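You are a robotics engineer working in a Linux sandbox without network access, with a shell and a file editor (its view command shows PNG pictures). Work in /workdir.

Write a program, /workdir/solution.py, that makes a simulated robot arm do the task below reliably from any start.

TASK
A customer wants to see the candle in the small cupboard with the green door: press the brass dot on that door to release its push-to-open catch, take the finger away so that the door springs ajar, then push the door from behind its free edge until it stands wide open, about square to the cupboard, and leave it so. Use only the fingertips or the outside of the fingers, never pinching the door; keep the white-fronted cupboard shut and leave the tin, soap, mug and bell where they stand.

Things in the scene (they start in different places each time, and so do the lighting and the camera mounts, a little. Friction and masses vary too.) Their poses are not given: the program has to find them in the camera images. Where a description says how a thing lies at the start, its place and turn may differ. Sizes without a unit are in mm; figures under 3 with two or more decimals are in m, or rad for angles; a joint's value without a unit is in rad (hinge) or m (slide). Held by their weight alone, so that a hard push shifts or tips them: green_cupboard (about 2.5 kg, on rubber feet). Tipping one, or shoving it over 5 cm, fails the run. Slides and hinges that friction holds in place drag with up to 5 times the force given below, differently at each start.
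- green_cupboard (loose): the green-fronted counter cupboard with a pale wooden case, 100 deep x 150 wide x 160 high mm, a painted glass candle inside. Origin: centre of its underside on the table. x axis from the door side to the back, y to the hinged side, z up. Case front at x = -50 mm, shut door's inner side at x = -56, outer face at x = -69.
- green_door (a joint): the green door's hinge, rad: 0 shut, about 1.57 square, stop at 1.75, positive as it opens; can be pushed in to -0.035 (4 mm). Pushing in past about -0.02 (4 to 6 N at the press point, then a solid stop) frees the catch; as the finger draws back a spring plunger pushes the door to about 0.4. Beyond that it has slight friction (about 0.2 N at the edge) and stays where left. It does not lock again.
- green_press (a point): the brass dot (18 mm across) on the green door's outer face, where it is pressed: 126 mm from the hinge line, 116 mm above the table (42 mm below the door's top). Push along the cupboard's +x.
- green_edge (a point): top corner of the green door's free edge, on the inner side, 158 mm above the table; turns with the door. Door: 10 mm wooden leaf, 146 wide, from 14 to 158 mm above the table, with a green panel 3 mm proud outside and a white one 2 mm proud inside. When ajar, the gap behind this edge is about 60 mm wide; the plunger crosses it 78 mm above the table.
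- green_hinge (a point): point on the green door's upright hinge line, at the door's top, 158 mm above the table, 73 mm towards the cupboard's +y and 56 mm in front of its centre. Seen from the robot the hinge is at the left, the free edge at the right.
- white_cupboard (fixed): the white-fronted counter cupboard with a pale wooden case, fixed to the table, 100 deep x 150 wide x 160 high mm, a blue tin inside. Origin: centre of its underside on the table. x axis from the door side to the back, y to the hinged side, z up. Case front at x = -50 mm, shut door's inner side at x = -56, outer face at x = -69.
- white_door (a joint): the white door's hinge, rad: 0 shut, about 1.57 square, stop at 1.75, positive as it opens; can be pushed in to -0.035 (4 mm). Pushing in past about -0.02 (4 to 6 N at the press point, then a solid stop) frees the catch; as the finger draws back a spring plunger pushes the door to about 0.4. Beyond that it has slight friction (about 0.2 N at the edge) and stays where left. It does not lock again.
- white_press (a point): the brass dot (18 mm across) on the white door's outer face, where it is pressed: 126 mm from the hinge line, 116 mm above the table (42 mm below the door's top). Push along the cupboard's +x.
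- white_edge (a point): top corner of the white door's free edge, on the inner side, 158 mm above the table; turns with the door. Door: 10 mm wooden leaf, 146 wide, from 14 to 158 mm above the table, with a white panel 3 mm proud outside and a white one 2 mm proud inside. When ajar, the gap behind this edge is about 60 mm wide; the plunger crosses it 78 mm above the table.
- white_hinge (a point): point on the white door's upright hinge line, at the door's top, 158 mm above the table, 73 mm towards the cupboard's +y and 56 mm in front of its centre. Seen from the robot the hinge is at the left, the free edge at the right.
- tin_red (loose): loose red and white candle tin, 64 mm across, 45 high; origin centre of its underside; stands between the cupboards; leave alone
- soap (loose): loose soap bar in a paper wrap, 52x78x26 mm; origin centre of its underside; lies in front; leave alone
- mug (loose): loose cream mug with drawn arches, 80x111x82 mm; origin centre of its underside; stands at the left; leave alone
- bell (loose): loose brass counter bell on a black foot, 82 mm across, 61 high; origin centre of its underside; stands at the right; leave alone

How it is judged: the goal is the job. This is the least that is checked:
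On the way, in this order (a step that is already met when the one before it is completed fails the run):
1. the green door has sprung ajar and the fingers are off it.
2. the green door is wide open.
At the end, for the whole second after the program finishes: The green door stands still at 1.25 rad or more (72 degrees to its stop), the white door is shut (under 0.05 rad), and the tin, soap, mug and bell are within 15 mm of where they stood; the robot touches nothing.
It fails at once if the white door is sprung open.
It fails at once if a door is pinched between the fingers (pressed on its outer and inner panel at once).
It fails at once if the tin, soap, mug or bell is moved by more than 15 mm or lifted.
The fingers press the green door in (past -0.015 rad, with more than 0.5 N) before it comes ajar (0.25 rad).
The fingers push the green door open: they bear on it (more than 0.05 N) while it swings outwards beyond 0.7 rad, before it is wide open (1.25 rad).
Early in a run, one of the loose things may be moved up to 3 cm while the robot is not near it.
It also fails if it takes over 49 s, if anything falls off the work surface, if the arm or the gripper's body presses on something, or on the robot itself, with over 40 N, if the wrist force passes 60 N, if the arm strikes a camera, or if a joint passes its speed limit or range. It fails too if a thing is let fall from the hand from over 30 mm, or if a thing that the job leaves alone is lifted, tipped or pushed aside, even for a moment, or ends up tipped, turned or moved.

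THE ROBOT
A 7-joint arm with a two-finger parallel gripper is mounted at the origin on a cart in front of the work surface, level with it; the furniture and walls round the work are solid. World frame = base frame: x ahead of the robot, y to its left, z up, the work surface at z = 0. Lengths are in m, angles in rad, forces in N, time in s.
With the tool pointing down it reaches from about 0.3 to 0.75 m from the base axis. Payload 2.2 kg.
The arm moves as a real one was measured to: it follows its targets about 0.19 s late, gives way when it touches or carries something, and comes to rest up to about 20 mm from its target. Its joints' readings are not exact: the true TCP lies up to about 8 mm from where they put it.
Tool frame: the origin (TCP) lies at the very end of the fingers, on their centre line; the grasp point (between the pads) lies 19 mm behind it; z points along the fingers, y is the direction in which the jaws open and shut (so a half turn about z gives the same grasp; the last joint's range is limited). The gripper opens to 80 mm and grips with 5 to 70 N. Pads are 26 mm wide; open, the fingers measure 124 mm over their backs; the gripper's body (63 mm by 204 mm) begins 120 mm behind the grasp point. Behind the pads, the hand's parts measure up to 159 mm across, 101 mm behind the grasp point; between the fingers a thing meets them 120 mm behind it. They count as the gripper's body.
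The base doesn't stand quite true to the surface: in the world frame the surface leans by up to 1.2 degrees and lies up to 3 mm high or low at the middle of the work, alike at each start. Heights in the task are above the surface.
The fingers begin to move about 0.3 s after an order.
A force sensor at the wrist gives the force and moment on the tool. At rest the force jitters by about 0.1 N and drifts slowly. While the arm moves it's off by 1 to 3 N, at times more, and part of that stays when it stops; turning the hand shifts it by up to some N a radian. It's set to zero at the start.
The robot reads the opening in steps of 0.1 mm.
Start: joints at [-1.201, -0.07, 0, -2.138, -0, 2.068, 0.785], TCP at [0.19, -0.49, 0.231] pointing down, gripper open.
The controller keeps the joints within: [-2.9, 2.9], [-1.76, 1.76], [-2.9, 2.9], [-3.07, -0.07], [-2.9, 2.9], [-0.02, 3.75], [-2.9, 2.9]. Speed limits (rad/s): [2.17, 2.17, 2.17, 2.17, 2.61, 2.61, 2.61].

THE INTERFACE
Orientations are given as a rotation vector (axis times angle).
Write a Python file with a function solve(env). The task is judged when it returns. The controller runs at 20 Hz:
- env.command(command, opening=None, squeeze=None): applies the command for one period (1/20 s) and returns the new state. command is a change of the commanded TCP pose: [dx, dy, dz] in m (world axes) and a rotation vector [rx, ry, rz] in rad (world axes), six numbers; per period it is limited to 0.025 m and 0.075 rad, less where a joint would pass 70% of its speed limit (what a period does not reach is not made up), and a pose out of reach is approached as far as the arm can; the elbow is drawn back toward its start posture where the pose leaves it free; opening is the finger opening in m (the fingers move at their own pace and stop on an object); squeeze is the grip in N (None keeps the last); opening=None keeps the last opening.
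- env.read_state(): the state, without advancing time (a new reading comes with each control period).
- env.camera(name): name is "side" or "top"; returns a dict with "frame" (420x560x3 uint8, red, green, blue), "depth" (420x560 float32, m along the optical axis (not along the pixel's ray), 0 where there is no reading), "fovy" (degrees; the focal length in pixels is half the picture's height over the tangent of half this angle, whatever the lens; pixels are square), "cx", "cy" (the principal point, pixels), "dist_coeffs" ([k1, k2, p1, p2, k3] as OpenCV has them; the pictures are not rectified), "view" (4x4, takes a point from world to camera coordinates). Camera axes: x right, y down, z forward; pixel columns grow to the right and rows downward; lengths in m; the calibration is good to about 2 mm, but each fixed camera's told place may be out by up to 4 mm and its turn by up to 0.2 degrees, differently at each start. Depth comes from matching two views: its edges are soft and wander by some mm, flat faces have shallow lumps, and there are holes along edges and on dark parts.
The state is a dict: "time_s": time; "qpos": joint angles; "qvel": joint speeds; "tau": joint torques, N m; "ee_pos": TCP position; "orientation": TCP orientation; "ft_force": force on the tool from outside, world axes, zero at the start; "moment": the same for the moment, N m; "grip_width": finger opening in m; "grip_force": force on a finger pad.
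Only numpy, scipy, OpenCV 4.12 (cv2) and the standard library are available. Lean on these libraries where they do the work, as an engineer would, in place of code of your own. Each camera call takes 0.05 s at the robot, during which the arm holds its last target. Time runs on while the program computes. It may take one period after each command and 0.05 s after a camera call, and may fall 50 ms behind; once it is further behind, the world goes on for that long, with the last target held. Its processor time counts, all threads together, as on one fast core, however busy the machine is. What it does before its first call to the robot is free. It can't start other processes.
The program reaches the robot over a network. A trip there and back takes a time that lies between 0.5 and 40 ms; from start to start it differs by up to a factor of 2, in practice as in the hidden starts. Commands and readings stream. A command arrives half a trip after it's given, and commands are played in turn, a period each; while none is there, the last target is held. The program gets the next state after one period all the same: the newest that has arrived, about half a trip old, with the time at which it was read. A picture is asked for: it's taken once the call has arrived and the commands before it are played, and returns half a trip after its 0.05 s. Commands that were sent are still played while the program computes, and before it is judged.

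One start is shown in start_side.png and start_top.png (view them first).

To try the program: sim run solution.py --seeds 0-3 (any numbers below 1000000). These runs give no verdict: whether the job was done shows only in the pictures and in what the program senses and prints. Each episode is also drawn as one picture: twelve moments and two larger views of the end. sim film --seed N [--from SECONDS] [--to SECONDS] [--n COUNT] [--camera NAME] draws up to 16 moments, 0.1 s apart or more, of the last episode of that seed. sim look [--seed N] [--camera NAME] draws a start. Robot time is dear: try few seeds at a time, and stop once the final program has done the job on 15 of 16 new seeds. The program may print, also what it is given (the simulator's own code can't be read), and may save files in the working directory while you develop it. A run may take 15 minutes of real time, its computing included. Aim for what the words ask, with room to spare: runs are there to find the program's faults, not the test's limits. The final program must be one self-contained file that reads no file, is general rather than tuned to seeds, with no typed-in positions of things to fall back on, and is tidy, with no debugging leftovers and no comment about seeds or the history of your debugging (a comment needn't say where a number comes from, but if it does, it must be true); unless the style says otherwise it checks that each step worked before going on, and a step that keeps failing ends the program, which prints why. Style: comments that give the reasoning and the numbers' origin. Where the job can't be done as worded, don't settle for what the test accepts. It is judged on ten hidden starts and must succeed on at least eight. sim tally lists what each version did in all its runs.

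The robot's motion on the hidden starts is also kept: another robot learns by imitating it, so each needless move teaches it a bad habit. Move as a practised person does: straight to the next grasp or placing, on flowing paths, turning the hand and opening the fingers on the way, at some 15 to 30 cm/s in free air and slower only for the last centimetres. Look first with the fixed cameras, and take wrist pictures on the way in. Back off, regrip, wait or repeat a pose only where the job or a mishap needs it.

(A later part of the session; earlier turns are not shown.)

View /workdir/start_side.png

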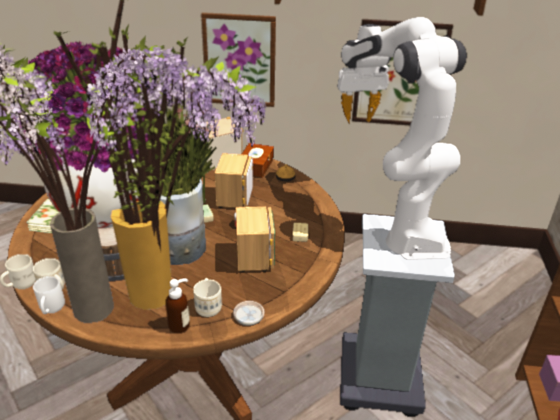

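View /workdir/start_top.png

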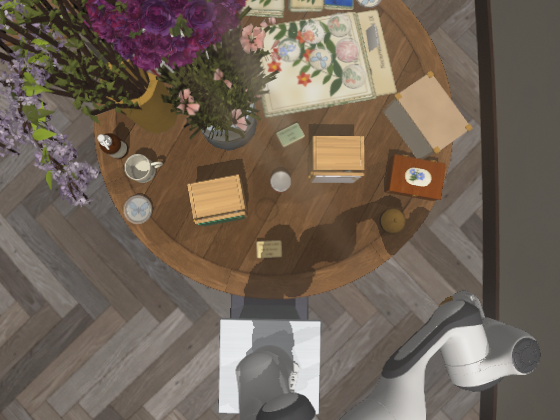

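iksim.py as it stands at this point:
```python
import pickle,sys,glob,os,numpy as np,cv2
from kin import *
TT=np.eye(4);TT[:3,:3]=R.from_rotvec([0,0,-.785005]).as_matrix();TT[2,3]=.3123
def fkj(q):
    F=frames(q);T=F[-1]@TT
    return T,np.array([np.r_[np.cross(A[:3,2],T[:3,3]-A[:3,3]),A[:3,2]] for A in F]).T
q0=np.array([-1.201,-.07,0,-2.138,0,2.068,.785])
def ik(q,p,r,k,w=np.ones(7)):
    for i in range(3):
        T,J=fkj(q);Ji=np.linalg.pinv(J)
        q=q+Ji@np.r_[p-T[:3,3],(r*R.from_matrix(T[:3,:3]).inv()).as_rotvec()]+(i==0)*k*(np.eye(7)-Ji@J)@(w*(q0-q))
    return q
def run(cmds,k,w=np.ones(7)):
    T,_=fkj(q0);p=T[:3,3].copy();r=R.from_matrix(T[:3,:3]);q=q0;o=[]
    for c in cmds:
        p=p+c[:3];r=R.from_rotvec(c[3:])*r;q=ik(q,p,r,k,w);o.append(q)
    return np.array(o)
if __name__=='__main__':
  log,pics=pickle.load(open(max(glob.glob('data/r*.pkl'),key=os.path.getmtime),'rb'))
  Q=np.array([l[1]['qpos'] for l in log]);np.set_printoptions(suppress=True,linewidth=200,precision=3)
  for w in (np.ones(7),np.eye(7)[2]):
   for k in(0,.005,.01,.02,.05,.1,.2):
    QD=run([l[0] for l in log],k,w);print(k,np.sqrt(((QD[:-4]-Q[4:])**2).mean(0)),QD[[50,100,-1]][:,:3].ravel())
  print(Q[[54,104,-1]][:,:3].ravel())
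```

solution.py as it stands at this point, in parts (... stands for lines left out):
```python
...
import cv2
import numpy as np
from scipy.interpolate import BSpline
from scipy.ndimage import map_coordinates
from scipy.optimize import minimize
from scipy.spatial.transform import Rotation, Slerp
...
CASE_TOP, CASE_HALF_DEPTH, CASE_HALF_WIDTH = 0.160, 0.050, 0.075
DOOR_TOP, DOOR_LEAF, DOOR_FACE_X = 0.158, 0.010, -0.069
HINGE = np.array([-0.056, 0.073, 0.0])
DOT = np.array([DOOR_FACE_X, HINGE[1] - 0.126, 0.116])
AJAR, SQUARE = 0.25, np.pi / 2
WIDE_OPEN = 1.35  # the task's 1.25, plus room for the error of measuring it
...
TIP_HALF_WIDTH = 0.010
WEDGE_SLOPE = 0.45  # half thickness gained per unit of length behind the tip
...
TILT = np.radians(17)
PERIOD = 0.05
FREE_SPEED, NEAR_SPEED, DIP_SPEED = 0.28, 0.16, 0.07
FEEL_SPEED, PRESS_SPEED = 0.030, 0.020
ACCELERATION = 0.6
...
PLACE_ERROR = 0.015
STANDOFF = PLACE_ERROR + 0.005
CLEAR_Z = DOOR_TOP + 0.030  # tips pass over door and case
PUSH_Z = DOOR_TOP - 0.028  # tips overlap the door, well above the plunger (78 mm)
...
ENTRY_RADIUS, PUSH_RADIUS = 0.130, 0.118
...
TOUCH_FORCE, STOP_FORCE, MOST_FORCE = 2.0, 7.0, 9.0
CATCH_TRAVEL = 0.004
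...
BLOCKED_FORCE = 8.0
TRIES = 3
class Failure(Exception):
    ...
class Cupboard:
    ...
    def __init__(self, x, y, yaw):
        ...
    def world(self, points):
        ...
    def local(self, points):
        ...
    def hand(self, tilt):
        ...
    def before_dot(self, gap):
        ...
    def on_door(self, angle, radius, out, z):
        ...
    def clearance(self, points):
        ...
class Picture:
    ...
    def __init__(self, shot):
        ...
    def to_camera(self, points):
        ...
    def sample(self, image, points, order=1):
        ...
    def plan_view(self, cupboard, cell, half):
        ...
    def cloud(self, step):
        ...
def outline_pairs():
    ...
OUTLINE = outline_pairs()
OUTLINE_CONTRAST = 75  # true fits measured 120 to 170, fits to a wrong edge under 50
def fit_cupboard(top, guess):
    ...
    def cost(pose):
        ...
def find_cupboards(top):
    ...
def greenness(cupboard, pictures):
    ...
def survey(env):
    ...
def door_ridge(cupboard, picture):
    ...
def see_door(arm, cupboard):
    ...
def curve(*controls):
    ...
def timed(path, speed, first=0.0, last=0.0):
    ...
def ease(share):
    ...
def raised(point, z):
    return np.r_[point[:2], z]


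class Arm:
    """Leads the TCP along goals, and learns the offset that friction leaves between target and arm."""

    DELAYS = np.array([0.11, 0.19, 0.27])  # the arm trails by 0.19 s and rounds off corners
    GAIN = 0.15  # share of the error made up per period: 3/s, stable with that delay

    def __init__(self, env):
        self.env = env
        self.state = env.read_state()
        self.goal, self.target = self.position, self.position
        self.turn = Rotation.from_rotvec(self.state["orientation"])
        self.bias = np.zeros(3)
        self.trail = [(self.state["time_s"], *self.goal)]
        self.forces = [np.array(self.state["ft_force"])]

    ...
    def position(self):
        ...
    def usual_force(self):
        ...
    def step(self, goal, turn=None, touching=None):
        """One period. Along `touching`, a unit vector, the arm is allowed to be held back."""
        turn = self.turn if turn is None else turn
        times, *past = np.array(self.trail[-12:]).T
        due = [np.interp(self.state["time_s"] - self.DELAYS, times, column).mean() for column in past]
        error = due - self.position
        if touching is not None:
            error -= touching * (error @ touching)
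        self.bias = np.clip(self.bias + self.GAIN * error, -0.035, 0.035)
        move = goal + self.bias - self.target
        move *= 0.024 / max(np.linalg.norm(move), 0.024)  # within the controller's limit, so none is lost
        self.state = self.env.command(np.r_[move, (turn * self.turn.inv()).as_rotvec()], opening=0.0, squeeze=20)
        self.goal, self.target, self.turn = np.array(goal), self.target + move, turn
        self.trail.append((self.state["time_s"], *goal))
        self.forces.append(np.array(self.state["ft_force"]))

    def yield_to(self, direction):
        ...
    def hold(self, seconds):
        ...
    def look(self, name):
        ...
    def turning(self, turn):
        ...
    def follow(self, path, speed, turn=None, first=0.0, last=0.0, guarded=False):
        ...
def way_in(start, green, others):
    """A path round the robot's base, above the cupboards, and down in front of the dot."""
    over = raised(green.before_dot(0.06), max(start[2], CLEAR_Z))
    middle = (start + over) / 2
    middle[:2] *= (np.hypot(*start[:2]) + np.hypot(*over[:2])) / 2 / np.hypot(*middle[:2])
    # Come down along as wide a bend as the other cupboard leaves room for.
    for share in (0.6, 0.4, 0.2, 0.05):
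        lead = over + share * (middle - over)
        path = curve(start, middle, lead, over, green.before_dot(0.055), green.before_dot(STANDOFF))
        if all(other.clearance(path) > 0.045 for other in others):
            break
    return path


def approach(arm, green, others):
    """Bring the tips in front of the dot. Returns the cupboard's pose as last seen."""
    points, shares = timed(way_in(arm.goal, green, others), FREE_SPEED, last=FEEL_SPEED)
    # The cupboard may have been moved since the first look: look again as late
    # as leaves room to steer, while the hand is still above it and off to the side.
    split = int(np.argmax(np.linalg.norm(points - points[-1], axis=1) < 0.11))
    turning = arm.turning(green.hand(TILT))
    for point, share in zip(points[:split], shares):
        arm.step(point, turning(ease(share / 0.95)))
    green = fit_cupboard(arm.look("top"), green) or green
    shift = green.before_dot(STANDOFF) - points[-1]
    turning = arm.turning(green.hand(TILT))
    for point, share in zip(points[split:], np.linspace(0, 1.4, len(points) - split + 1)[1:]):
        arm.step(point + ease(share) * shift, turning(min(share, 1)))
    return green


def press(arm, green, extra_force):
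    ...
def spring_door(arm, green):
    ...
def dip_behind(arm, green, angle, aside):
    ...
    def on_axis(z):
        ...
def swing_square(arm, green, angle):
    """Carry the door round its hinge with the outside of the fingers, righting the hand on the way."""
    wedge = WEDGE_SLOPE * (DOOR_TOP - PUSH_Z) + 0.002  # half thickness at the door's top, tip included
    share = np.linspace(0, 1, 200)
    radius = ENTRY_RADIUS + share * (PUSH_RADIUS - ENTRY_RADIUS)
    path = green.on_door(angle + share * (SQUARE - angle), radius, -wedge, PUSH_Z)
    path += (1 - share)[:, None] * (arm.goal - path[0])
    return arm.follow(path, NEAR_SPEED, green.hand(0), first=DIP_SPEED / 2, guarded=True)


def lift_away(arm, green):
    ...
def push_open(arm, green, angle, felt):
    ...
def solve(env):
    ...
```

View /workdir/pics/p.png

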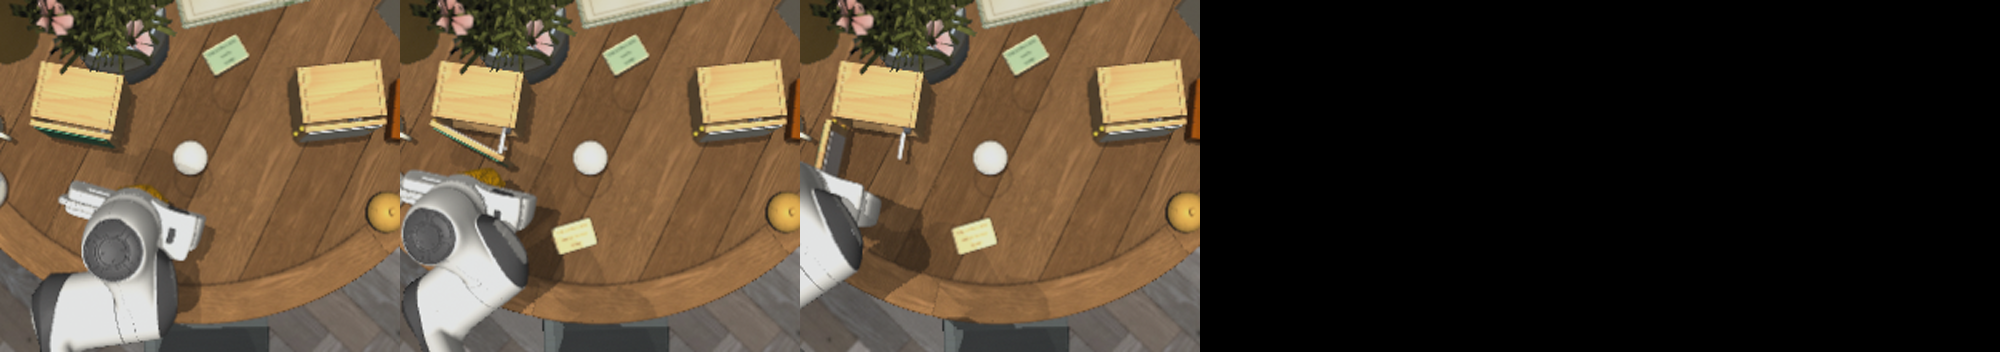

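```bash
cd /workdir; ls data; cat > id2.py <<'E'
from iksim import *
from scipy.optimize import least_squares
f=sorted(glob.glob('data/r*.pkl'),key=os.path.getmtime)[2]
log,pics=pickle.load(open(f,'rb'))
t=np.array([l[1]['time_s'] for l in log]);Q=np.array([l[1]['qpos'] for l in log]);np.set_printoptions(suppress=True,linewidth=200,precision=3)
best=None
for k in(.02,.03,.04,.05,.06,.08):
    QD=run([l[0] for l in log],k,np.eye(7)[2]);e=np.sqrt(((QD[:-4]-Q[4:])**2).mean(0));print(k,e)
    if best is None or e[2]<best[0]:best=(e[2],QD)
QD=best[1];im=np.full((7*200,1500,3),255,np.uint8);V=np.array([l[1]['qvel'] for l in log])
for k in range(7):
    e=QD[:,k]-Q[:,k];A=np.c_[V[:,k],np.tanh(V[:,k]/.02),np.gradient(V[:,k],t),np.ones(len(t))];m=abs(V[:,k])>.02
    c=np.linalg.lstsq(A[m],e[m],rcond=None)[0];print(k+1,c.round(4),np.std((A@c-e)[m]).round(4))
    for y,col in((e-c[0]*V[:,k]-c[2]*A[:,2],(0,0,255)),(V[:,k]*.1,(255,0,0)),(0*e,(0,0,0))):
        cv2.polylines(im,[np.c_[t*125,k*200+100-y*1000].astype(np.int32)],False,col)
cv2.imwrite('pics/j.png',im)
E
python3 id2.py
```

View /workdir/pics/j.png

```text
c0_16133.pkl
c1_16379.pkl
c2_16385.pkl
c3_17256.pkl
c4_29404.pkl
c5_29546.pkl
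r214845263.pkl
r214907385.pkl
r215333821.pkl
0.02 [0.235 0.041 0.235 0.032 0.065 0.021 0.044]
0.03 [0.095 0.037 0.094 0.031 0.032 0.018 0.024]
0.04 [0.012 0.036 0.01  0.031 0.019 0.017 0.019]
0.05 [0.054 0.036 0.055 0.031 0.021 0.018 0.022]
0.06 [0.095 0.036 0.097 0.031 0.029 0.018 0.028]
0.08 [0.151 0.037 0.153 0.031 0.042 0.019 0.037]
1 [ 0.183  0.012  0.027 -0.016] 0.0063
2 [ 0.231  0.022  0.032 -0.012] 0.0103
3 [0.165 0.009 0.013 0.007] 0.0081
4 [ 0.24   0.022  0.031 -0.002] 0.0127
5 [ 0.189  0.02   0.013 -0.   ] 0.0061
6 [0.18  0.02  0.019 0.005] 0.0104
7 [ 0.208  0.014  0.013 -0.01 ] 0.0087
```

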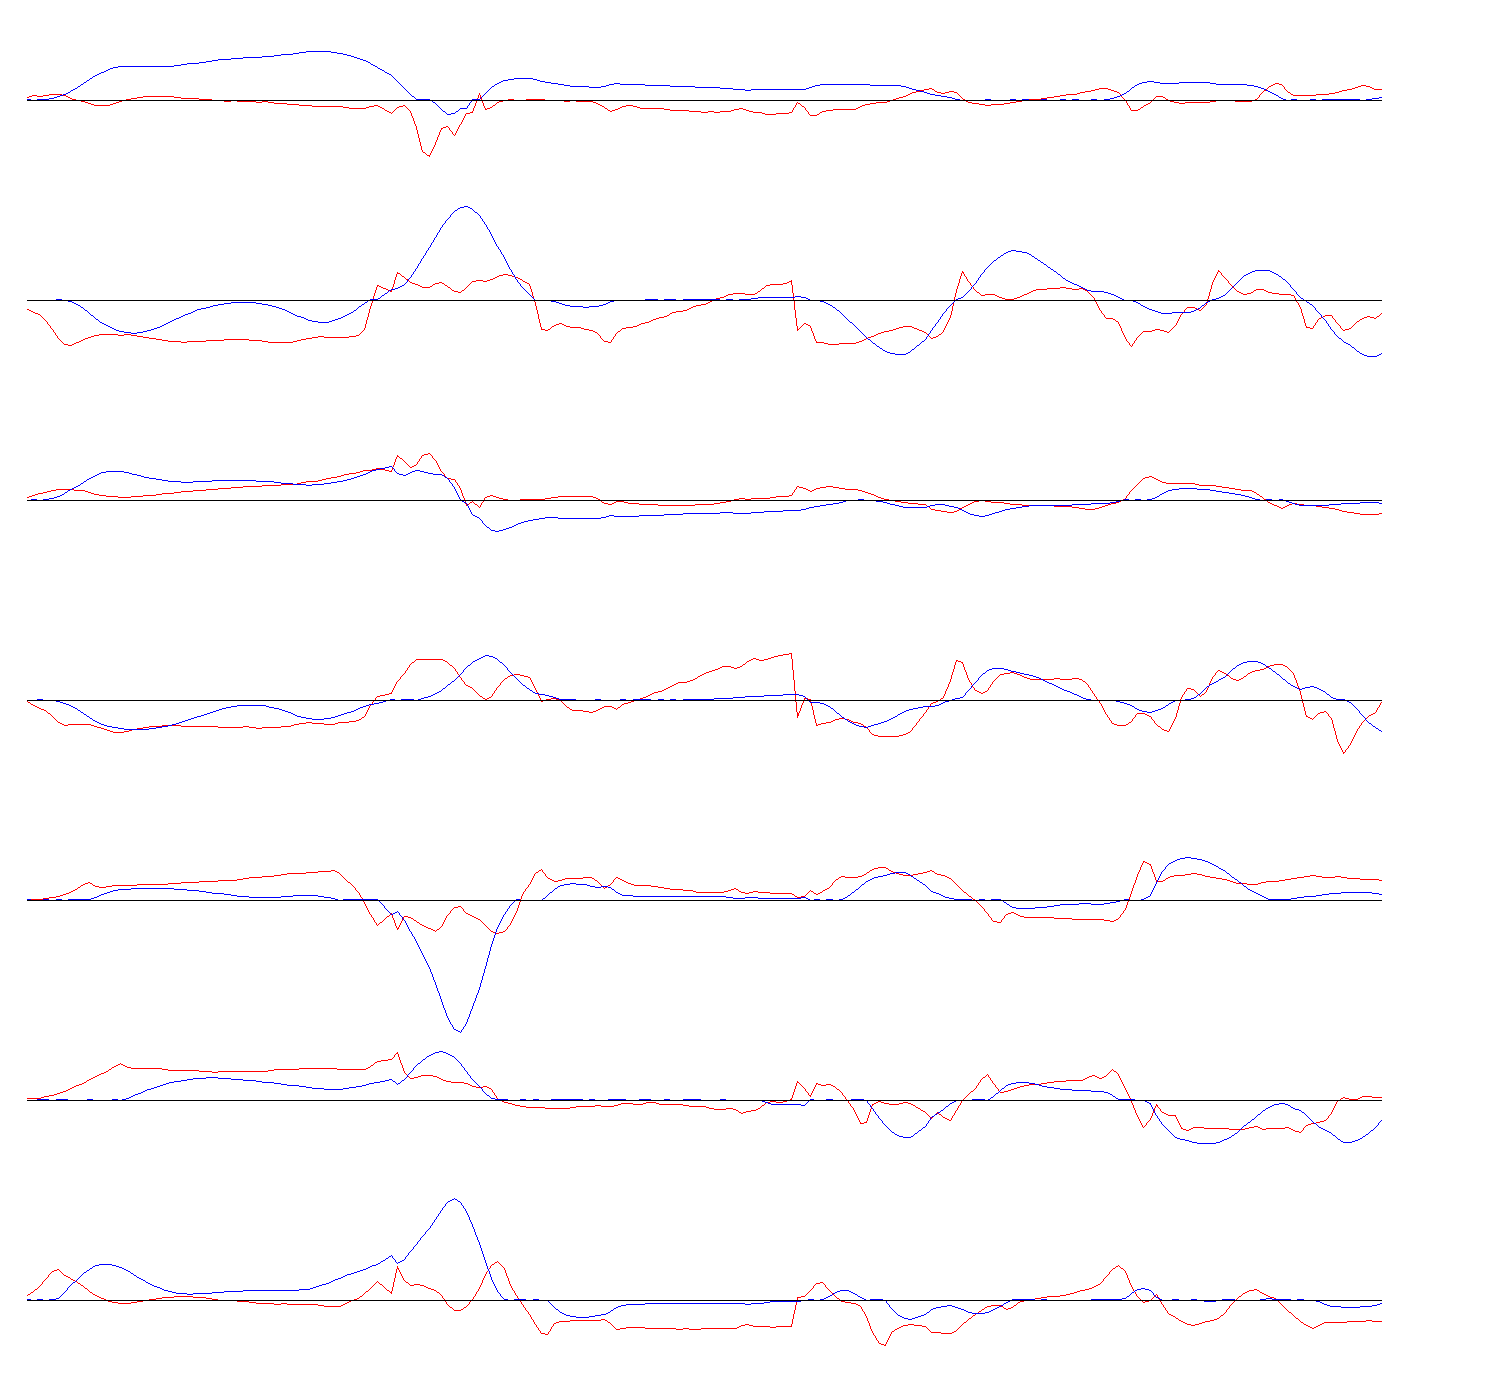

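```bash
cd /workdir; cat > id3.py <<'E'
from iksim import *
from scipy.optimize import least_squares
np.set_printoptions(suppress=True,linewidth=200,precision=4)
f=sorted(glob.glob('data/r*.pkl'),key=os.path.getmtime)[2]
log,pics=pickle.load(open(f,'rb'))
t=np.array([l[1]['time_s'] for l in log]);Q=np.array([l[1]['qpos'] for l in log])
QD=run([l[0] for l in log],.04,np.eye(7)[2]);ts=np.arange(t[0],t[-1],.005)
def sim(p,qd,q):
    a,b,fr,off,d=p;u=np.interp(ts-d,t,qd);v=0;o=[]
    for x in u:
        m=a/.005;g=m*v+x-q-off;v=np.sign(g)*max(abs(g)-fr,0)/(m+b);q+=v*.005;o.append(q)
    return np.interp(t,ts,o)
m=~((t>4.8)&(t<6.7));P=[];S=[]
for k in range(7):
    r=least_squares(lambda p:(sim(p,QD[:,k],Q[0,k])-Q[:,k])[m],[.015,.17,.015,0,.03],bounds=([.002,.05,0,-.03,0],[.05,.4,.05,.03,.1]),diff_step=1e-2,x_scale=[.01,.1,.01,.01,.03])
    print(k+1,r.x,np.sqrt(np.mean(r.fun**2)));P.append(r.x);S.append(sim(r.x,QD[:,k],Q[0,k]))
np.save('P.npy',P);S=np.array(S).T
E=np.array([fkj(a)[0][:3,3]-fkj(b)[0][:3,3] for a,b in zip(S,Q)]);print(np.sqrt((E[m]**2).mean(0)))
E
python3 id3.py
```

```text
1 [ 0.0161  0.1057  0.0261 -0.0202  0.059 ] 0.005028767163746253
2 [ 0.0181  0.1945  0.0204 -0.0127  0.0609] 0.005354139592969592
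3 [0.0079 0.1948 0.0058 0.0056 0.    ] 0.007289507755139859
4 [ 0.0283  0.228   0.0218 -0.0022  0.0278] 0.0052415327328308075
5 [0.0069 0.1684 0.0193 0.002  0.0323] 0.0037355713724802494
6 [0.0082 0.1163 0.0196 0.004  0.0831] 0.00672734614521747
7 [ 0.002   0.1573  0.0123 -0.0075  0.0622] 0.007258703359738287
[0.0035 0.0031 0.0047]
```

```bash
cd /workdir; python3 - <<'E'
s=open('solution.py').read()
s=s.replace('''    GAIN = 0.15  # share of the error made up per period: 3/s, stable with that delay
''','''    KP, KI, KD = 0.0, 3.0, 0.0
''')
s=s.replace('''        self.bias = np.zeros(3)
''','''        self.bias, self.error = np.zeros(3), np.zeros(3)
''')
s=s.replace('''        if touching is not None:
            error -= touching * (error @ touching)
        self.bias = np.clip(self.bias + self.GAIN * error, -0.035, 0.035)
        move = goal + self.bias - self.target
''','''        if touching is not None:
            error -= touching * ((error - self.error) @ touching)
        self.bias = np.clip(self.bias + self.KI * PERIOD * error, -0.025, 0.025)
        correction = self.bias + self.KP * error + self.KD * (error - self.error) / PERIOD
        self.error = error
        move = goal + correction - self.target
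''')
open('solution.py','w').write(s)
E
cat > fake.py <<'E'
import os;os.environ['OPENBLAS_NUM_THREADS']='1'
from iksim import *
import solution as S
from solution import *
P=np.array([[.016,.13,.014,0,.045],[.02,.195,.021,-.012,.055],[.01,.16,.010,0,.03],[.026,.22,.022,-.002,.035],[.007,.168,.019,0,.035],[.008,.13,.02,.004,.07],[.003,.157,.013,0,.05]])
class Env:
    def __init__(s,hard):
        s.P=P.copy()
        if hard:s.P[:,0]*=1.4;s.P[:,4]+=.025
        s.qd=q0.copy();s.q=q0-s.P[:,3];s.v=np.zeros(7);T,_=fkj(q0);s.p=T[:3,3].copy();s.r=R.from_matrix(T[:3,:3]);s.t=0;s.H=[q0]*30;s.tr=[];s.cmd=[]
    def read_state(s):
        T,_=fkj(s.q);return dict(time_s=s.t,ee_pos=T[:3,3],orientation=R.from_matrix(T[:3,:3]).as_rotvec(),ft_force=np.zeros(3))
    def adv(s,new):
        a,b,fr,off,d=s.P.T
        for i in range(10):
            s.H.append(s.qd+(new-s.qd)*(i+1)/10);u=np.array([s.H[-1-int(max(0,dd-.0)/.005)][k] for k,dd in enumerate(d)])
            m=a/.005;g=m*s.v+u-s.q-off;s.v=np.sign(g)*np.maximum(abs(g)-fr,0)/(m+b);s.q=s.q+s.v*.005
        s.qd=new;s.t+=.05;st=s.read_state();s.tr.append(st['ee_pos']);return st
    def command(s,c,**k):
        s.cmd.append(c[:3]);s.p=s.p+c[:3];s.r=R.from_rotvec(c[3:])*s.r;return s.adv(ik(s.qd,s.p,s.r,.04,np.eye(7)[2]))
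    def camera(s,n): s.adv(s.qd)
S.Picture=lambda x:None;S.fit_cupboard=lambda t,g:g
poses=[(.484,.234,0),(.6565,-.155,.67),(.537,-.176,.39),(.515,.054,-.57),(.68,-.197,-.165),(.637,.22,-.21)]
def trial(p,hard):
    g=Cupboard(*p);env=Env(hard);arm=Arm(env);approach(arm,g,[]);face=g.before_dot(0);E=[]
    while (arm.position-face)@g.inward<0:
        arm.step(arm.goal+g.inward*FEEL_SPEED*PERIOD)
        if (arm.position-face)@g.inward>-.008:E.append(np.linalg.norm(((arm.position-face)@g.axes)[1:]))
    S.press=lambda *a,**k:0;S.see_door=lambda arm,g:(arm.look(0),.3)[1]
    spring_door(arm,g);n=len(env.tr);dip_behind(arm,g,.3,0);swing_square(arm,g,.3);lift_away(arm,g);tr=g.local(env.tr[n:])
    i=np.argmax(tr[:,2]<DOOR_TOP);gap=.13*np.tan(.3)+.006;en=g.local(g.on_door(.3,.13,-gap/2,0));k=(DOOR_TOP-tr[i-1,2])/(tr[i,2]-tr[i-1,2]);x=tr[i-1]+k*(tr[i]-tr[i-1])
    j=np.argmax(tr[:,1])
    return np.r_[np.array([max(E),x[0]-en[0],x[1]-en[1],tr[:,2].min()-PUSH_Z,tr[j,1]-.0584,tr[j,2]-PUSH_Z,np.sqrt((np.diff(env.cmd,axis=0)**2).sum(1).mean())])*1e3,env.t]
def job(a):
    Arm.KP,Arm.KI,Arm.KD,d,w=a;Arm.DELAYS=d+np.array([-w,0,w])
    return a,[np.array([trial(p,h) for p in poses]) for h in(0,1)]
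if __name__=='__main__':
    from multiprocessing import Pool
    np.set_printoptions(suppress=True,linewidth=200,precision=1)
    for a,r in Pool(4).map(job,eval(sys.argv[1])):
        print(a,*[np.sqrt((x**2).mean(0)) for x in r],abs(np.vstack(r)).max(0)[:6])
E
time python3 fake.py "[(0,3,0,.19,.08)]+[(p,i,d,l,.08) for p,d in((.6,0),(.6,.1),(1.2,.15),(2,.25)) for i in (.7,2) for l in(.22,.27)]"
```

```text
(0, 3, 0, 0.19, 0.08) [14.4 14.2  9.5 20.9 17.9 43.4  1.5  8.5] [21.6 59.1 24.7 27.9 24.6 40.9  1.7  8.6] [31.9 98.2 43.1 31.6 31.8 73.9]
(0.6, 0.7, 0, 0.22, 0.08) [ 6.4  3.5  3.3  9.7 10.8 44.5  1.9  8.7] [ 6.2  5.6  6.5 14.2 12.5 42.3  1.6  8.6] [11.2  7.7  9.4 16.6 20.  78.4]
(0.6, 0.7, 0, 0.27, 0.08) [ 7.9  5.2  2.3  8.4 10.9 41.4  2.   8.7] [ 6.   3.3  5.5 12.6 11.3 39.6  1.6  8.6] [13.3  8.4  8.2 16.3 19.3 72.6]
(0.6, 2, 0, 0.22, 0.08) [ 5.   5.3  6.3 14.2  9.9 47.   1.5  8.5] [11.2 10.2  8.  21.1 14.  16.6  1.6  8.5] [14.8 14.4 11.8 24.4 19.3 82.6]
(0.6, 2, 0, 0.27, 0.08) [ 5.6  4.3  4.7 11.5  9.7 42.6  1.5  8.6] [ 8.   6.9  8.  19.2 11.5 35.8  1.6  8.5] [13.8 12.  11.3 22.2 17.2 75. ]
(0.6, 0.7, 0.1, 0.22, 0.08) [ 7.1  3.7  2.7  6.8  8.9 47.2  3.4  8.6] [ 8.   2.   2.7  8.1  9.9 42.1  3.5  8.7] [12.3  6.1  4.4 11.6 16.7 83. ]
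(0.6, 0.7, 0.1, 0.27, 0.08) [ 8.2  4.4  1.9  6.4  9.2 44.4  3.5  8.7] [ 8.7 28.4  4.7  7.4  9.3 39.5  3.5  8.7] [14.7 69.1 10.5 11.2 15.7 78.2]
(0.6, 2, 0.1, 0.22, 0.08) [ 6.8  3.4  4.   8.6  9.  48.1  3.1  8.6] [ 7.2  6.8  7.2 13.8 10.6 47.   3.1  8.6] [10.7 10.9 10.6 17.4 16.9 85.5]
(0.6, 2, 0.1, 0.27, 0.08) [ 6.   2.9  2.4  6.7  9.4 41.6  3.1  8.7] [ 6.5  3.4  5.2 11.6  9.2 43.5  3.2  8.7] [10.9  7.9  9.1 14.9 15.5 76.2]
(1.2, 0.7, 0.15, 0.22, 0.08) [ 5.5  4.8  5.7  6.6  6.9 49.7  4.9  8.6] [ 9.3  7.5  3.6  7.1  6.6 40.2  5.6  8.4] [11.6 11.6  8.6  9.9 12.5 86.8]
(1.2, 0.7, 0.15, 0.27, 0.08) [ 6.1 42.3  6.   6.4  6.3 46.8  4.9  8.7] [ 8.3  6.1  3.9  5.9  5.6 43.6  5.4  8.5] [10.7 76.4 13.4  8.2 10.3 82. ]
(1.2, 2, 0.15, 0.22, 0.08) [ 5.7  5.9  6.   7.9  6.3 51.   4.8  8.6] [ 8.7  7.4  3.3  9.7  7.2 39.2  5.8  8.4] [10.4 12.9  9.9 13.  12.8 89.5]
(1.2, 2, 0.15, 0.27, 0.08) [ 5.7 42.   6.5  7.8  5.7 47.5  4.8  8.7] [ 8.4  6.8  3.  11.   6.4 25.1  5.4  8.5] [11.1 75.5 14.5 17.5 11.2 83.9]
(2, 0.7, 0.25, 0.22, 0.08) [10.2  5.3  5.1  7.3  8.6 50.  13.4  8.3] [23.5 55.1 14.8 20.1 22.3 36.7 12.4  8.2] [ 36.1 133.6  25.8  26.6  40.8  88.5]
(2, 0.7, 0.25, 0.27, 0.08) [ 9.4  5.4  5.6  6.1  5.7 47.7 13.1  8.5] [24.5 70.3 17.8 18.  14.9 13.2 12.3  8.3] [ 35.7 128.7  38.2  26.   25.   82.7]
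(2, 2, 0.25, 0.22, 0.08) [11.5 34.   7.1  9.  10.1 52.1 13.2  8.3] [22.2 45.4 25.1 35.1 30.9 30.6 12.1  8.1] [33.9 89.9 52.9 54.5 46.9 90.9]
(2, 2, 0.25, 0.27, 0.08) [12.2  6.2  6.2  6.5  5.5 49.1 13.1  8.5] [25.4 55.1 15.3 17.3 21.3 15.4 12.4  8.2] [ 34.9 108.   27.5  27.4  33.8  85. ]

real	0m17.705s
user	0m59.401s
sys	0m0.138s
```

```bash
cd /workdir; cp solution.py sol_b.py; cat > ff.py <<'E'
from fake import *
import fake
FR=np.array([.014,.021,.010,.022,.019,.02,.013])
def step(self, goal, turn=None, touching=None):
    turn = self.turn if turn is None else turn
    if not hasattr(self,'lead'): self.lead=np.zeros(7);self.rt=self.turn
    times, *past = np.array(self.trail[-12:]).T
    due = [np.interp(self.state["time_s"] - self.DELAYS, times, column).mean() for column in past]
    error = due - self.position
    self.bias = np.clip(self.bias + self.KI * PERIOD * error, -0.025, 0.025)
    corr = self.bias + self.KP * error + self.KD * (error - self.error) / PERIOD
    self.error = error
    q=self.env.q;J=fkj(q)[1];Ji=np.linalg.pinv(J)
    dq=Ji@np.r_[goal-self.goal,(turn*self.turn.inv()).as_rotvec()]-self.NULL*.04*(np.eye(7)-Ji@J)[:,2]*q[2]
    self.lead=np.clip(self.lead+self.RATE*dq,-FR*self.FF,FR*self.FF)
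    tw=J@self.lead
    move = goal + corr + tw[:3]- self.target
    rt=R.from_rotvec(tw[3:]*self.ROT)*turn
    move *= 0.024 / max(np.linalg.norm(move), 0.024)
    self.state = self.env.command(np.r_[move, (rt * self.rt.inv()).as_rotvec()])
    self.rt=rt
    self.goal, self.target, self.turn = np.array(goal), self.target + move, turn
    self.trail.append((self.state["time_s"], *goal));self.forces.append(np.zeros(3))
Arm.step=step
def job2(a):
    Arm.FF,Arm.RATE,Arm.ROT,Arm.NULL=a[:4];return a,job(a[4:])[1]
if __name__=='__main__':
    from multiprocessing import Pool
    np.set_printoptions(suppress=True,linewidth=200,precision=1)
    for a,r in Pool(4).map(job2,eval(sys.argv[1])):
        print(a,*[np.sqrt((x**2).mean(0)) for x in r],abs(np.vstack(r)).max(0)[:6])
E
sed -i 's/j=np.argmax(tr\[:,1\])/j=np.argmax(tr[:,1]-(tr[:,2]>.15))/; s/i=np.argmax(tr\[:,2\]<DOOR_TOP)/i=5+np.argmax(tr[5:,2]<DOOR_TOP)/' fake.py
python3 ff.py "[(f,r,ro,n,p,i,d,.23,.06) for f,r,ro,n in((0,0,0,0),(.9,3,1,1),(.9,3,1,0),(.9,3,0,1),(.9,8,1,1),(.9,1.5,1,1)) for p,i,d in((.3,1,.05),(.7,1.2,.1))]"
```

```text
(0, 0, 0, 0, 0.3, 1, 0.05, 0.23, 0.06) [ 8.   3.9  3.4  6.6  6.6 10.5  2.2  8.7] [ 8.4  3.4  4.6 10.3  9.2 11.   1.9  8.6] [14.3  7.2  7.8 12.3 16.9 19.6]
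(0, 0, 0, 0, 0.7, 1.2, 0.1, 0.23, 0.06) [6.9 2.9 2.8 7.1 5.3 8.9 3.2 8.6] [6.9 1.7 3.5 9.7 7.5 9.  3.1 8.6] [12.   5.2  6.7 12.8 12.6 15.4]
(0.9, 3, 1, 1, 0.3, 1, 0.05, 0.23, 0.06) [ 5.4  3.2  2.4  6.2  2.6 11.5  3.8  8.7] [ 6.2  8.   2.8  8.5  4.4 11.5  3.8  8.6] [ 8.6 14.7  4.5 14.9  7.7 19.3]
(0.9, 3, 1, 1, 0.7, 1.2, 0.1, 0.23, 0.06) [ 4.1  5.2  3.2  5.9  2.2 10.5  4.3  8.6] [ 4.5 10.3  4.3  7.9  3.8 11.4  4.5  8.7] [ 6.3 19.3  5.8 13.1  5.1 19.1]
(0.9, 3, 1, 0, 0.3, 1, 0.05, 0.23, 0.06) [6.3 4.4 3.6 6.  3.5 8.6 3.8 8.6] [6.3 9.4 2.7 8.6 5.  8.5 3.8 8.5] [ 9.7 16.4  6.4 15.5  8.5 17.1]
(0.9, 3, 1, 0, 0.7, 1.2, 0.1, 0.23, 0.06) [5.4 5.8 2.1 5.6 3.  7.7 4.3 8.6] [ 5.  10.8  2.   7.7  4.7  8.5  4.3  8.6] [ 8.8 20.1  3.2 13.7  7.9 19.2]
(0.9, 3, 0, 1, 0.3, 1, 0.05, 0.23, 0.06) [4.3 4.7 4.2 7.2 3.7 9.3 3.9 8.7] [5.2 9.1 5.2 9.4 4.5 8.4 3.9 8.6] [ 6.3 16.7  8.7 15.1 10.4 16.4]
(0.9, 3, 0, 1, 0.7, 1.2, 0.1, 0.23, 0.06) [3.3 7.4 4.1 7.  3.  8.  4.5 8.6] [ 6.8 10.8  3.9  8.7  3.1  8.5  4.7  8.6] [10.2 20.3  6.7 13.3  7.3 18.2]
(0.9, 8, 1, 1, 0.3, 1, 0.05, 0.23, 0.06) [ 4.5  4.7  3.1  5.7  3.2 11.5  5.6  8.7] [ 4.9  6.8  3.3  7.8  3.1 11.3  5.4  8.6] [ 8.  13.6  5.4 13.8  5.8 19.5]
(0.9, 8, 1, 1, 0.7, 1.2, 0.1, 0.23, 0.06) [ 3.8  7.2  4.8  5.1  2.7 11.1  5.9  8.7] [ 4.3 10.4  5.2  7.8  2.9  8.7  5.8  8.6] [ 6.7 19.   7.8 14.   4.3 19.4]
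(0.9, 1.5, 1, 1, 0.3, 1, 0.05, 0.23, 0.06) [ 6.2  4.6  4.4  6.7  2.5 11.   3.1  8.6] [ 7.1 10.1  4.8  9.2  5.3 11.1  2.9  8.6] [10.2 16.6  7.7 15.5  9.  18.6]
(0.9, 1.5, 1, 1, 0.7, 1.2, 0.1, 0.23, 0.06) [ 4.7  7.3  4.9  6.7  2.  10.4  3.6  8.6] [ 4.5 10.6  5.2  8.5  4.1  8.3  3.7  8.6] [ 7.7 19.2  8.1 13.3  6.1 19.3]
```

```bash
cd /workdir; python3 - <<'E'
s=open('solution.py').read()
s=s.replace("    points, shares = timed(way_in(arm.goal, green, others), FREE_SPEED, last=FEEL_SPEED)\n",
'''    path = way_in(arm.goal, green, others)
    left = np.linalg.norm(path - path[-1], axis=1)
    points, shares = timed(path, np.minimum(FREE_SPEED, FEEL_SPEED + SLOWING * left), last=FEEL_SPEED)
''').replace("TRIES = 3","TRIES = 3\nSLOWING=2.0\nSWING_SPEED=.16\nOVER=.06").replace("green.before_dot(0.06)","green.before_dot(OVER)").replace("path, NEAR_SPEED, green.hand(0)","path, SWING_SPEED, green.hand(0)")
open('solution.py','w').write(s)
s=open('fake.py').read()
s=s.replace("d,w=a;","d,w,S.SLOWING,S.ACCELERATION,S.SWING_SPEED=a;")
open('fake.py','w').write(s)
E
python3 fake.py "[(.7,i,.1,.23,.06,sl,ac,sw) for i in (1.2,2) for sl,ac,sw in((100,.6,.16),(3,.6,.13),(2,.6,.1),(2,.4,.13),(1.5,.4,.1),(3,.3,.13))]"
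```

```text
(0.7, 1.2, 0.1, 0.23, 0.06, 100, 0.6, 0.16) [6.9 2.9 2.8 7.1 5.3 8.9 3.2 8.6] [6.9 1.7 3.5 9.7 7.5 9.  3.1 8.6] [12.   5.2  6.7 12.8 12.6 15.4]
(0.7, 1.2, 0.1, 0.23, 0.06, 3, 0.6, 0.13) [6.4 2.9 3.4 7.  5.5 8.7 2.9 9.1] [7.4 2.1 3.9 9.7 7.3 9.  2.9 9. ] [11.5  4.7  6.6 12.4 13.3 15.5]
(0.7, 1.2, 0.1, 0.23, 0.06, 2, 0.6, 0.1) [6.2 2.9 4.  7.2 5.7 8.8 2.7 9.6] [6.6 3.2 4.8 9.9 7.4 9.  2.7 9.6] [10.7  7.1  8.4 12.6 13.8 15.8]
(0.7, 1.2, 0.1, 0.23, 0.06, 2, 0.4, 0.13) [6.3 4.5 6.9 7.6 5.6 8.5 2.5 9.9] [6.6 3.  4.3 9.7 6.9 9.4 2.5 9.9] [10.7  9.4 10.8 12.5 11.8 16.4]
(0.7, 1.2, 0.1, 0.23, 0.06, 1.5, 0.4, 0.1) [ 6.3  4.4  7.2  7.7  5.8  8.5  2.3 10.4] [ 6.3  3.3  4.8  9.6  7.2  9.2  2.3 10.4] [10.6  9.4 11.5 12.4 12.5 16.1]
(0.7, 1.2, 0.1, 0.23, 0.06, 3, 0.3, 0.13) [ 6.3  5.3  7.1  7.9  4.9 10.   2.4 10.4] [ 7.1  6.2  7.4 10.3  6.1  8.7  2.5 10.4] [10.8  9.8 11.6 11.7 10.3 19.9]
(0.7, 2, 0.1, 0.23, 0.06, 100, 0.6, 0.16) [6.3 3.1 3.6 8.3 5.9 8.7 2.9 8.6] [ 6.2  6.2  6.6 13.6  8.8  9.4  3.   8.5] [10.1 10.2 10.4 17.2 13.8 16.4]
(0.7, 2, 0.1, 0.23, 0.06, 3, 0.6, 0.13) [5.1 3.4 3.9 8.2 6.  8.8 2.7 9. ] [ 6.   5.7  6.8 13.3  8.5  9.2  2.8  9. ] [ 9.1  9.8  9.9 16.3 14.9 15.6]
(0.7, 2, 0.1, 0.23, 0.06, 2, 0.6, 0.1) [4.5 3.4 4.2 8.3 6.1 8.8 2.5 9.6] [ 4.7  5.9  7.1 12.8  8.1  9.2  2.5  9.6] [ 7.8 10.  10.  15.6 14.7 15.8]
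(0.7, 2, 0.1, 0.23, 0.06, 2, 0.4, 0.13) [4.5 5.4 7.  9.3 6.  8.7 2.3 9.9] [ 4.6  3.7  4.4 11.7  7.7  9.8  2.4  9.9] [ 7.9 10.4 11.  14.3 12.3 17.6]
(0.7, 2, 0.1, 0.23, 0.06, 1.5, 0.4, 0.1) [ 4.3  5.1  6.9  9.1  6.1  8.7  2.1 10.3] [ 4.1  4.2  4.8 11.4  7.7  9.5  2.2 10.3] [ 7.8 10.5 11.3 13.6 12.7 17.2]
(0.7, 2, 0.1, 0.23, 0.06, 3, 0.3, 0.13) [ 5.   6.8  7.8  9.8  5.   8.3  2.1 10.3] [ 5.3  6.2  5.8 12.7  6.5  9.6  2.4 10.4] [ 8.5 11.  11.7 14.4  9.7 17.9]
```

```bash
cd /workdir; python3 - <<'E'
s=open('solution.py').read()
s=s.replace("self.bias + self.KI * PERIOD * error","self.bias + np.interp(np.linalg.norm(goal - self.goal) / PERIOD, [0.035, 0.07], self.KI) * PERIOD * error")
open('solution.py','w').write(s)
E
python3 fake.py "[(p,(i,j),d,.23,.06,sl,.6,.14) for p,d in((.7,.1),(1,.13)) for i,j in ((3,1.2),(4.5,1.2),(3.5,.7)) for sl in(3,2)]"
```

```text
(0.7, (3, 1.2), 0.1, 0.23, 0.06, 3, 0.6, 0.14) [3.  3.3 4.4 7.4 5.7 8.6 2.6 8.9] [ 4.7  3.9  5.6 10.5  8.   9.   2.8  8.9] [ 6.7  8.5  9.8 14.  14.2 15.3]
(0.7, (3, 1.2), 0.1, 0.23, 0.06, 2, 0.6, 0.14) [2.5 3.5 5.  7.5 5.8 8.6 2.5 9.1] [ 3.1  4.2  5.9 10.7  8.   9.   2.6  9.1] [ 4.6  9.  10.3 14.  14.4 15.3]
(0.7, (4.5, 1.2), 0.1, 0.23, 0.06, 3, 0.6, 0.14) [2.  3.2 4.4 7.7 5.9 8.6 2.6 8.9] [ 8.5  4.7  5.2 11.5  8.5  9.   3.6  8.7] [11.9  8.5  9.4 14.9 14.9 15.4]
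(0.7, (4.5, 1.2), 0.1, 0.23, 0.06, 2, 0.6, 0.14) [1.6 3.3 5.  7.8 6.  8.6 2.5 9.1] [ 7.   2.2  4.6 10.9  8.5  9.   2.7  9.1] [ 9.4  7.5  9.3 13.8 15.  15.3]
(0.7, (3.5, 0.7), 0.1, 0.23, 0.06, 3, 0.6, 0.14) [2.5 3.4 5.5 7.1 5.3 8.6 2.6 8.9] [5.6 2.7 5.2 9.1 7.4 9.1 2.9 9. ] [ 8.4  7.4 10.8 11.8 13.3 15.6]
(0.7, (3.5, 0.7), 0.1, 0.23, 0.06, 2, 0.6, 0.14) [2.1 3.6 6.2 7.1 5.3 8.6 2.5 9.1] [3.4 4.  6.3 9.3 7.4 9.1 2.7 9.1] [ 4.7  8.8 12.1 12.1 13.5 15.7]
(1, (3, 1.2), 0.13, 0.23, 0.06, 3, 0.6, 0.14) [2.7 4.4 5.8 6.9 4.8 9.  3.5 8.9] [6.3 3.4 2.9 7.2 5.1 9.3 3.7 8.8] [10.6  6.9  9.9 10.5  9.2 17. ]
(1, (3, 1.2), 0.13, 0.23, 0.06, 2, 0.6, 0.14) [2.6 4.5 6.3 6.9 4.8 9.  3.4 9.1] [3.9 2.9 3.8 7.8 5.1 9.3 3.3 9.1] [ 6.5  7.4 10.6 12.5  9.3 17. ]
(1, (4.5, 1.2), 0.13, 0.23, 0.06, 3, 0.6, 0.14) [1.7 4.8 6.1 7.3 5.  8.9 3.5 8.9] [9.8 2.4 3.1 7.5 5.5 9.2 4.3 8.8] [12.7  7.7 10.  10.8  9.7 16.8]
(1, (4.5, 1.2), 0.13, 0.23, 0.06, 2, 0.6, 0.14) [1.5 4.6 6.5 7.2 5.  8.9 3.4 9.1] [6.7 3.5 3.  7.6 5.4 9.3 3.7 9. ] [11.9  7.7 10.6 10.7  9.7 17. ]
(1, (3.5, 0.7), 0.13, 0.23, 0.06, 3, 0.6, 0.14) [2.2 4.8 6.5 6.7 4.6 9.  3.5 8.9] [ 7.6  4.3  2.5  6.6  5.1 10.7  4.   8.8] [11.6  7.6 10.6 11.5  8.8 19.5]
(1, (3.5, 0.7), 0.13, 0.23, 0.06, 2, 0.6, 0.14) [2.2 5.  7.1 6.6 4.5 9.1 3.4 9.1] [ 3.7  2.4  3.3  7.   5.  10.8  3.4  9.1] [ 5.9  8.2 11.1 10.3  8.8 19.7]
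```

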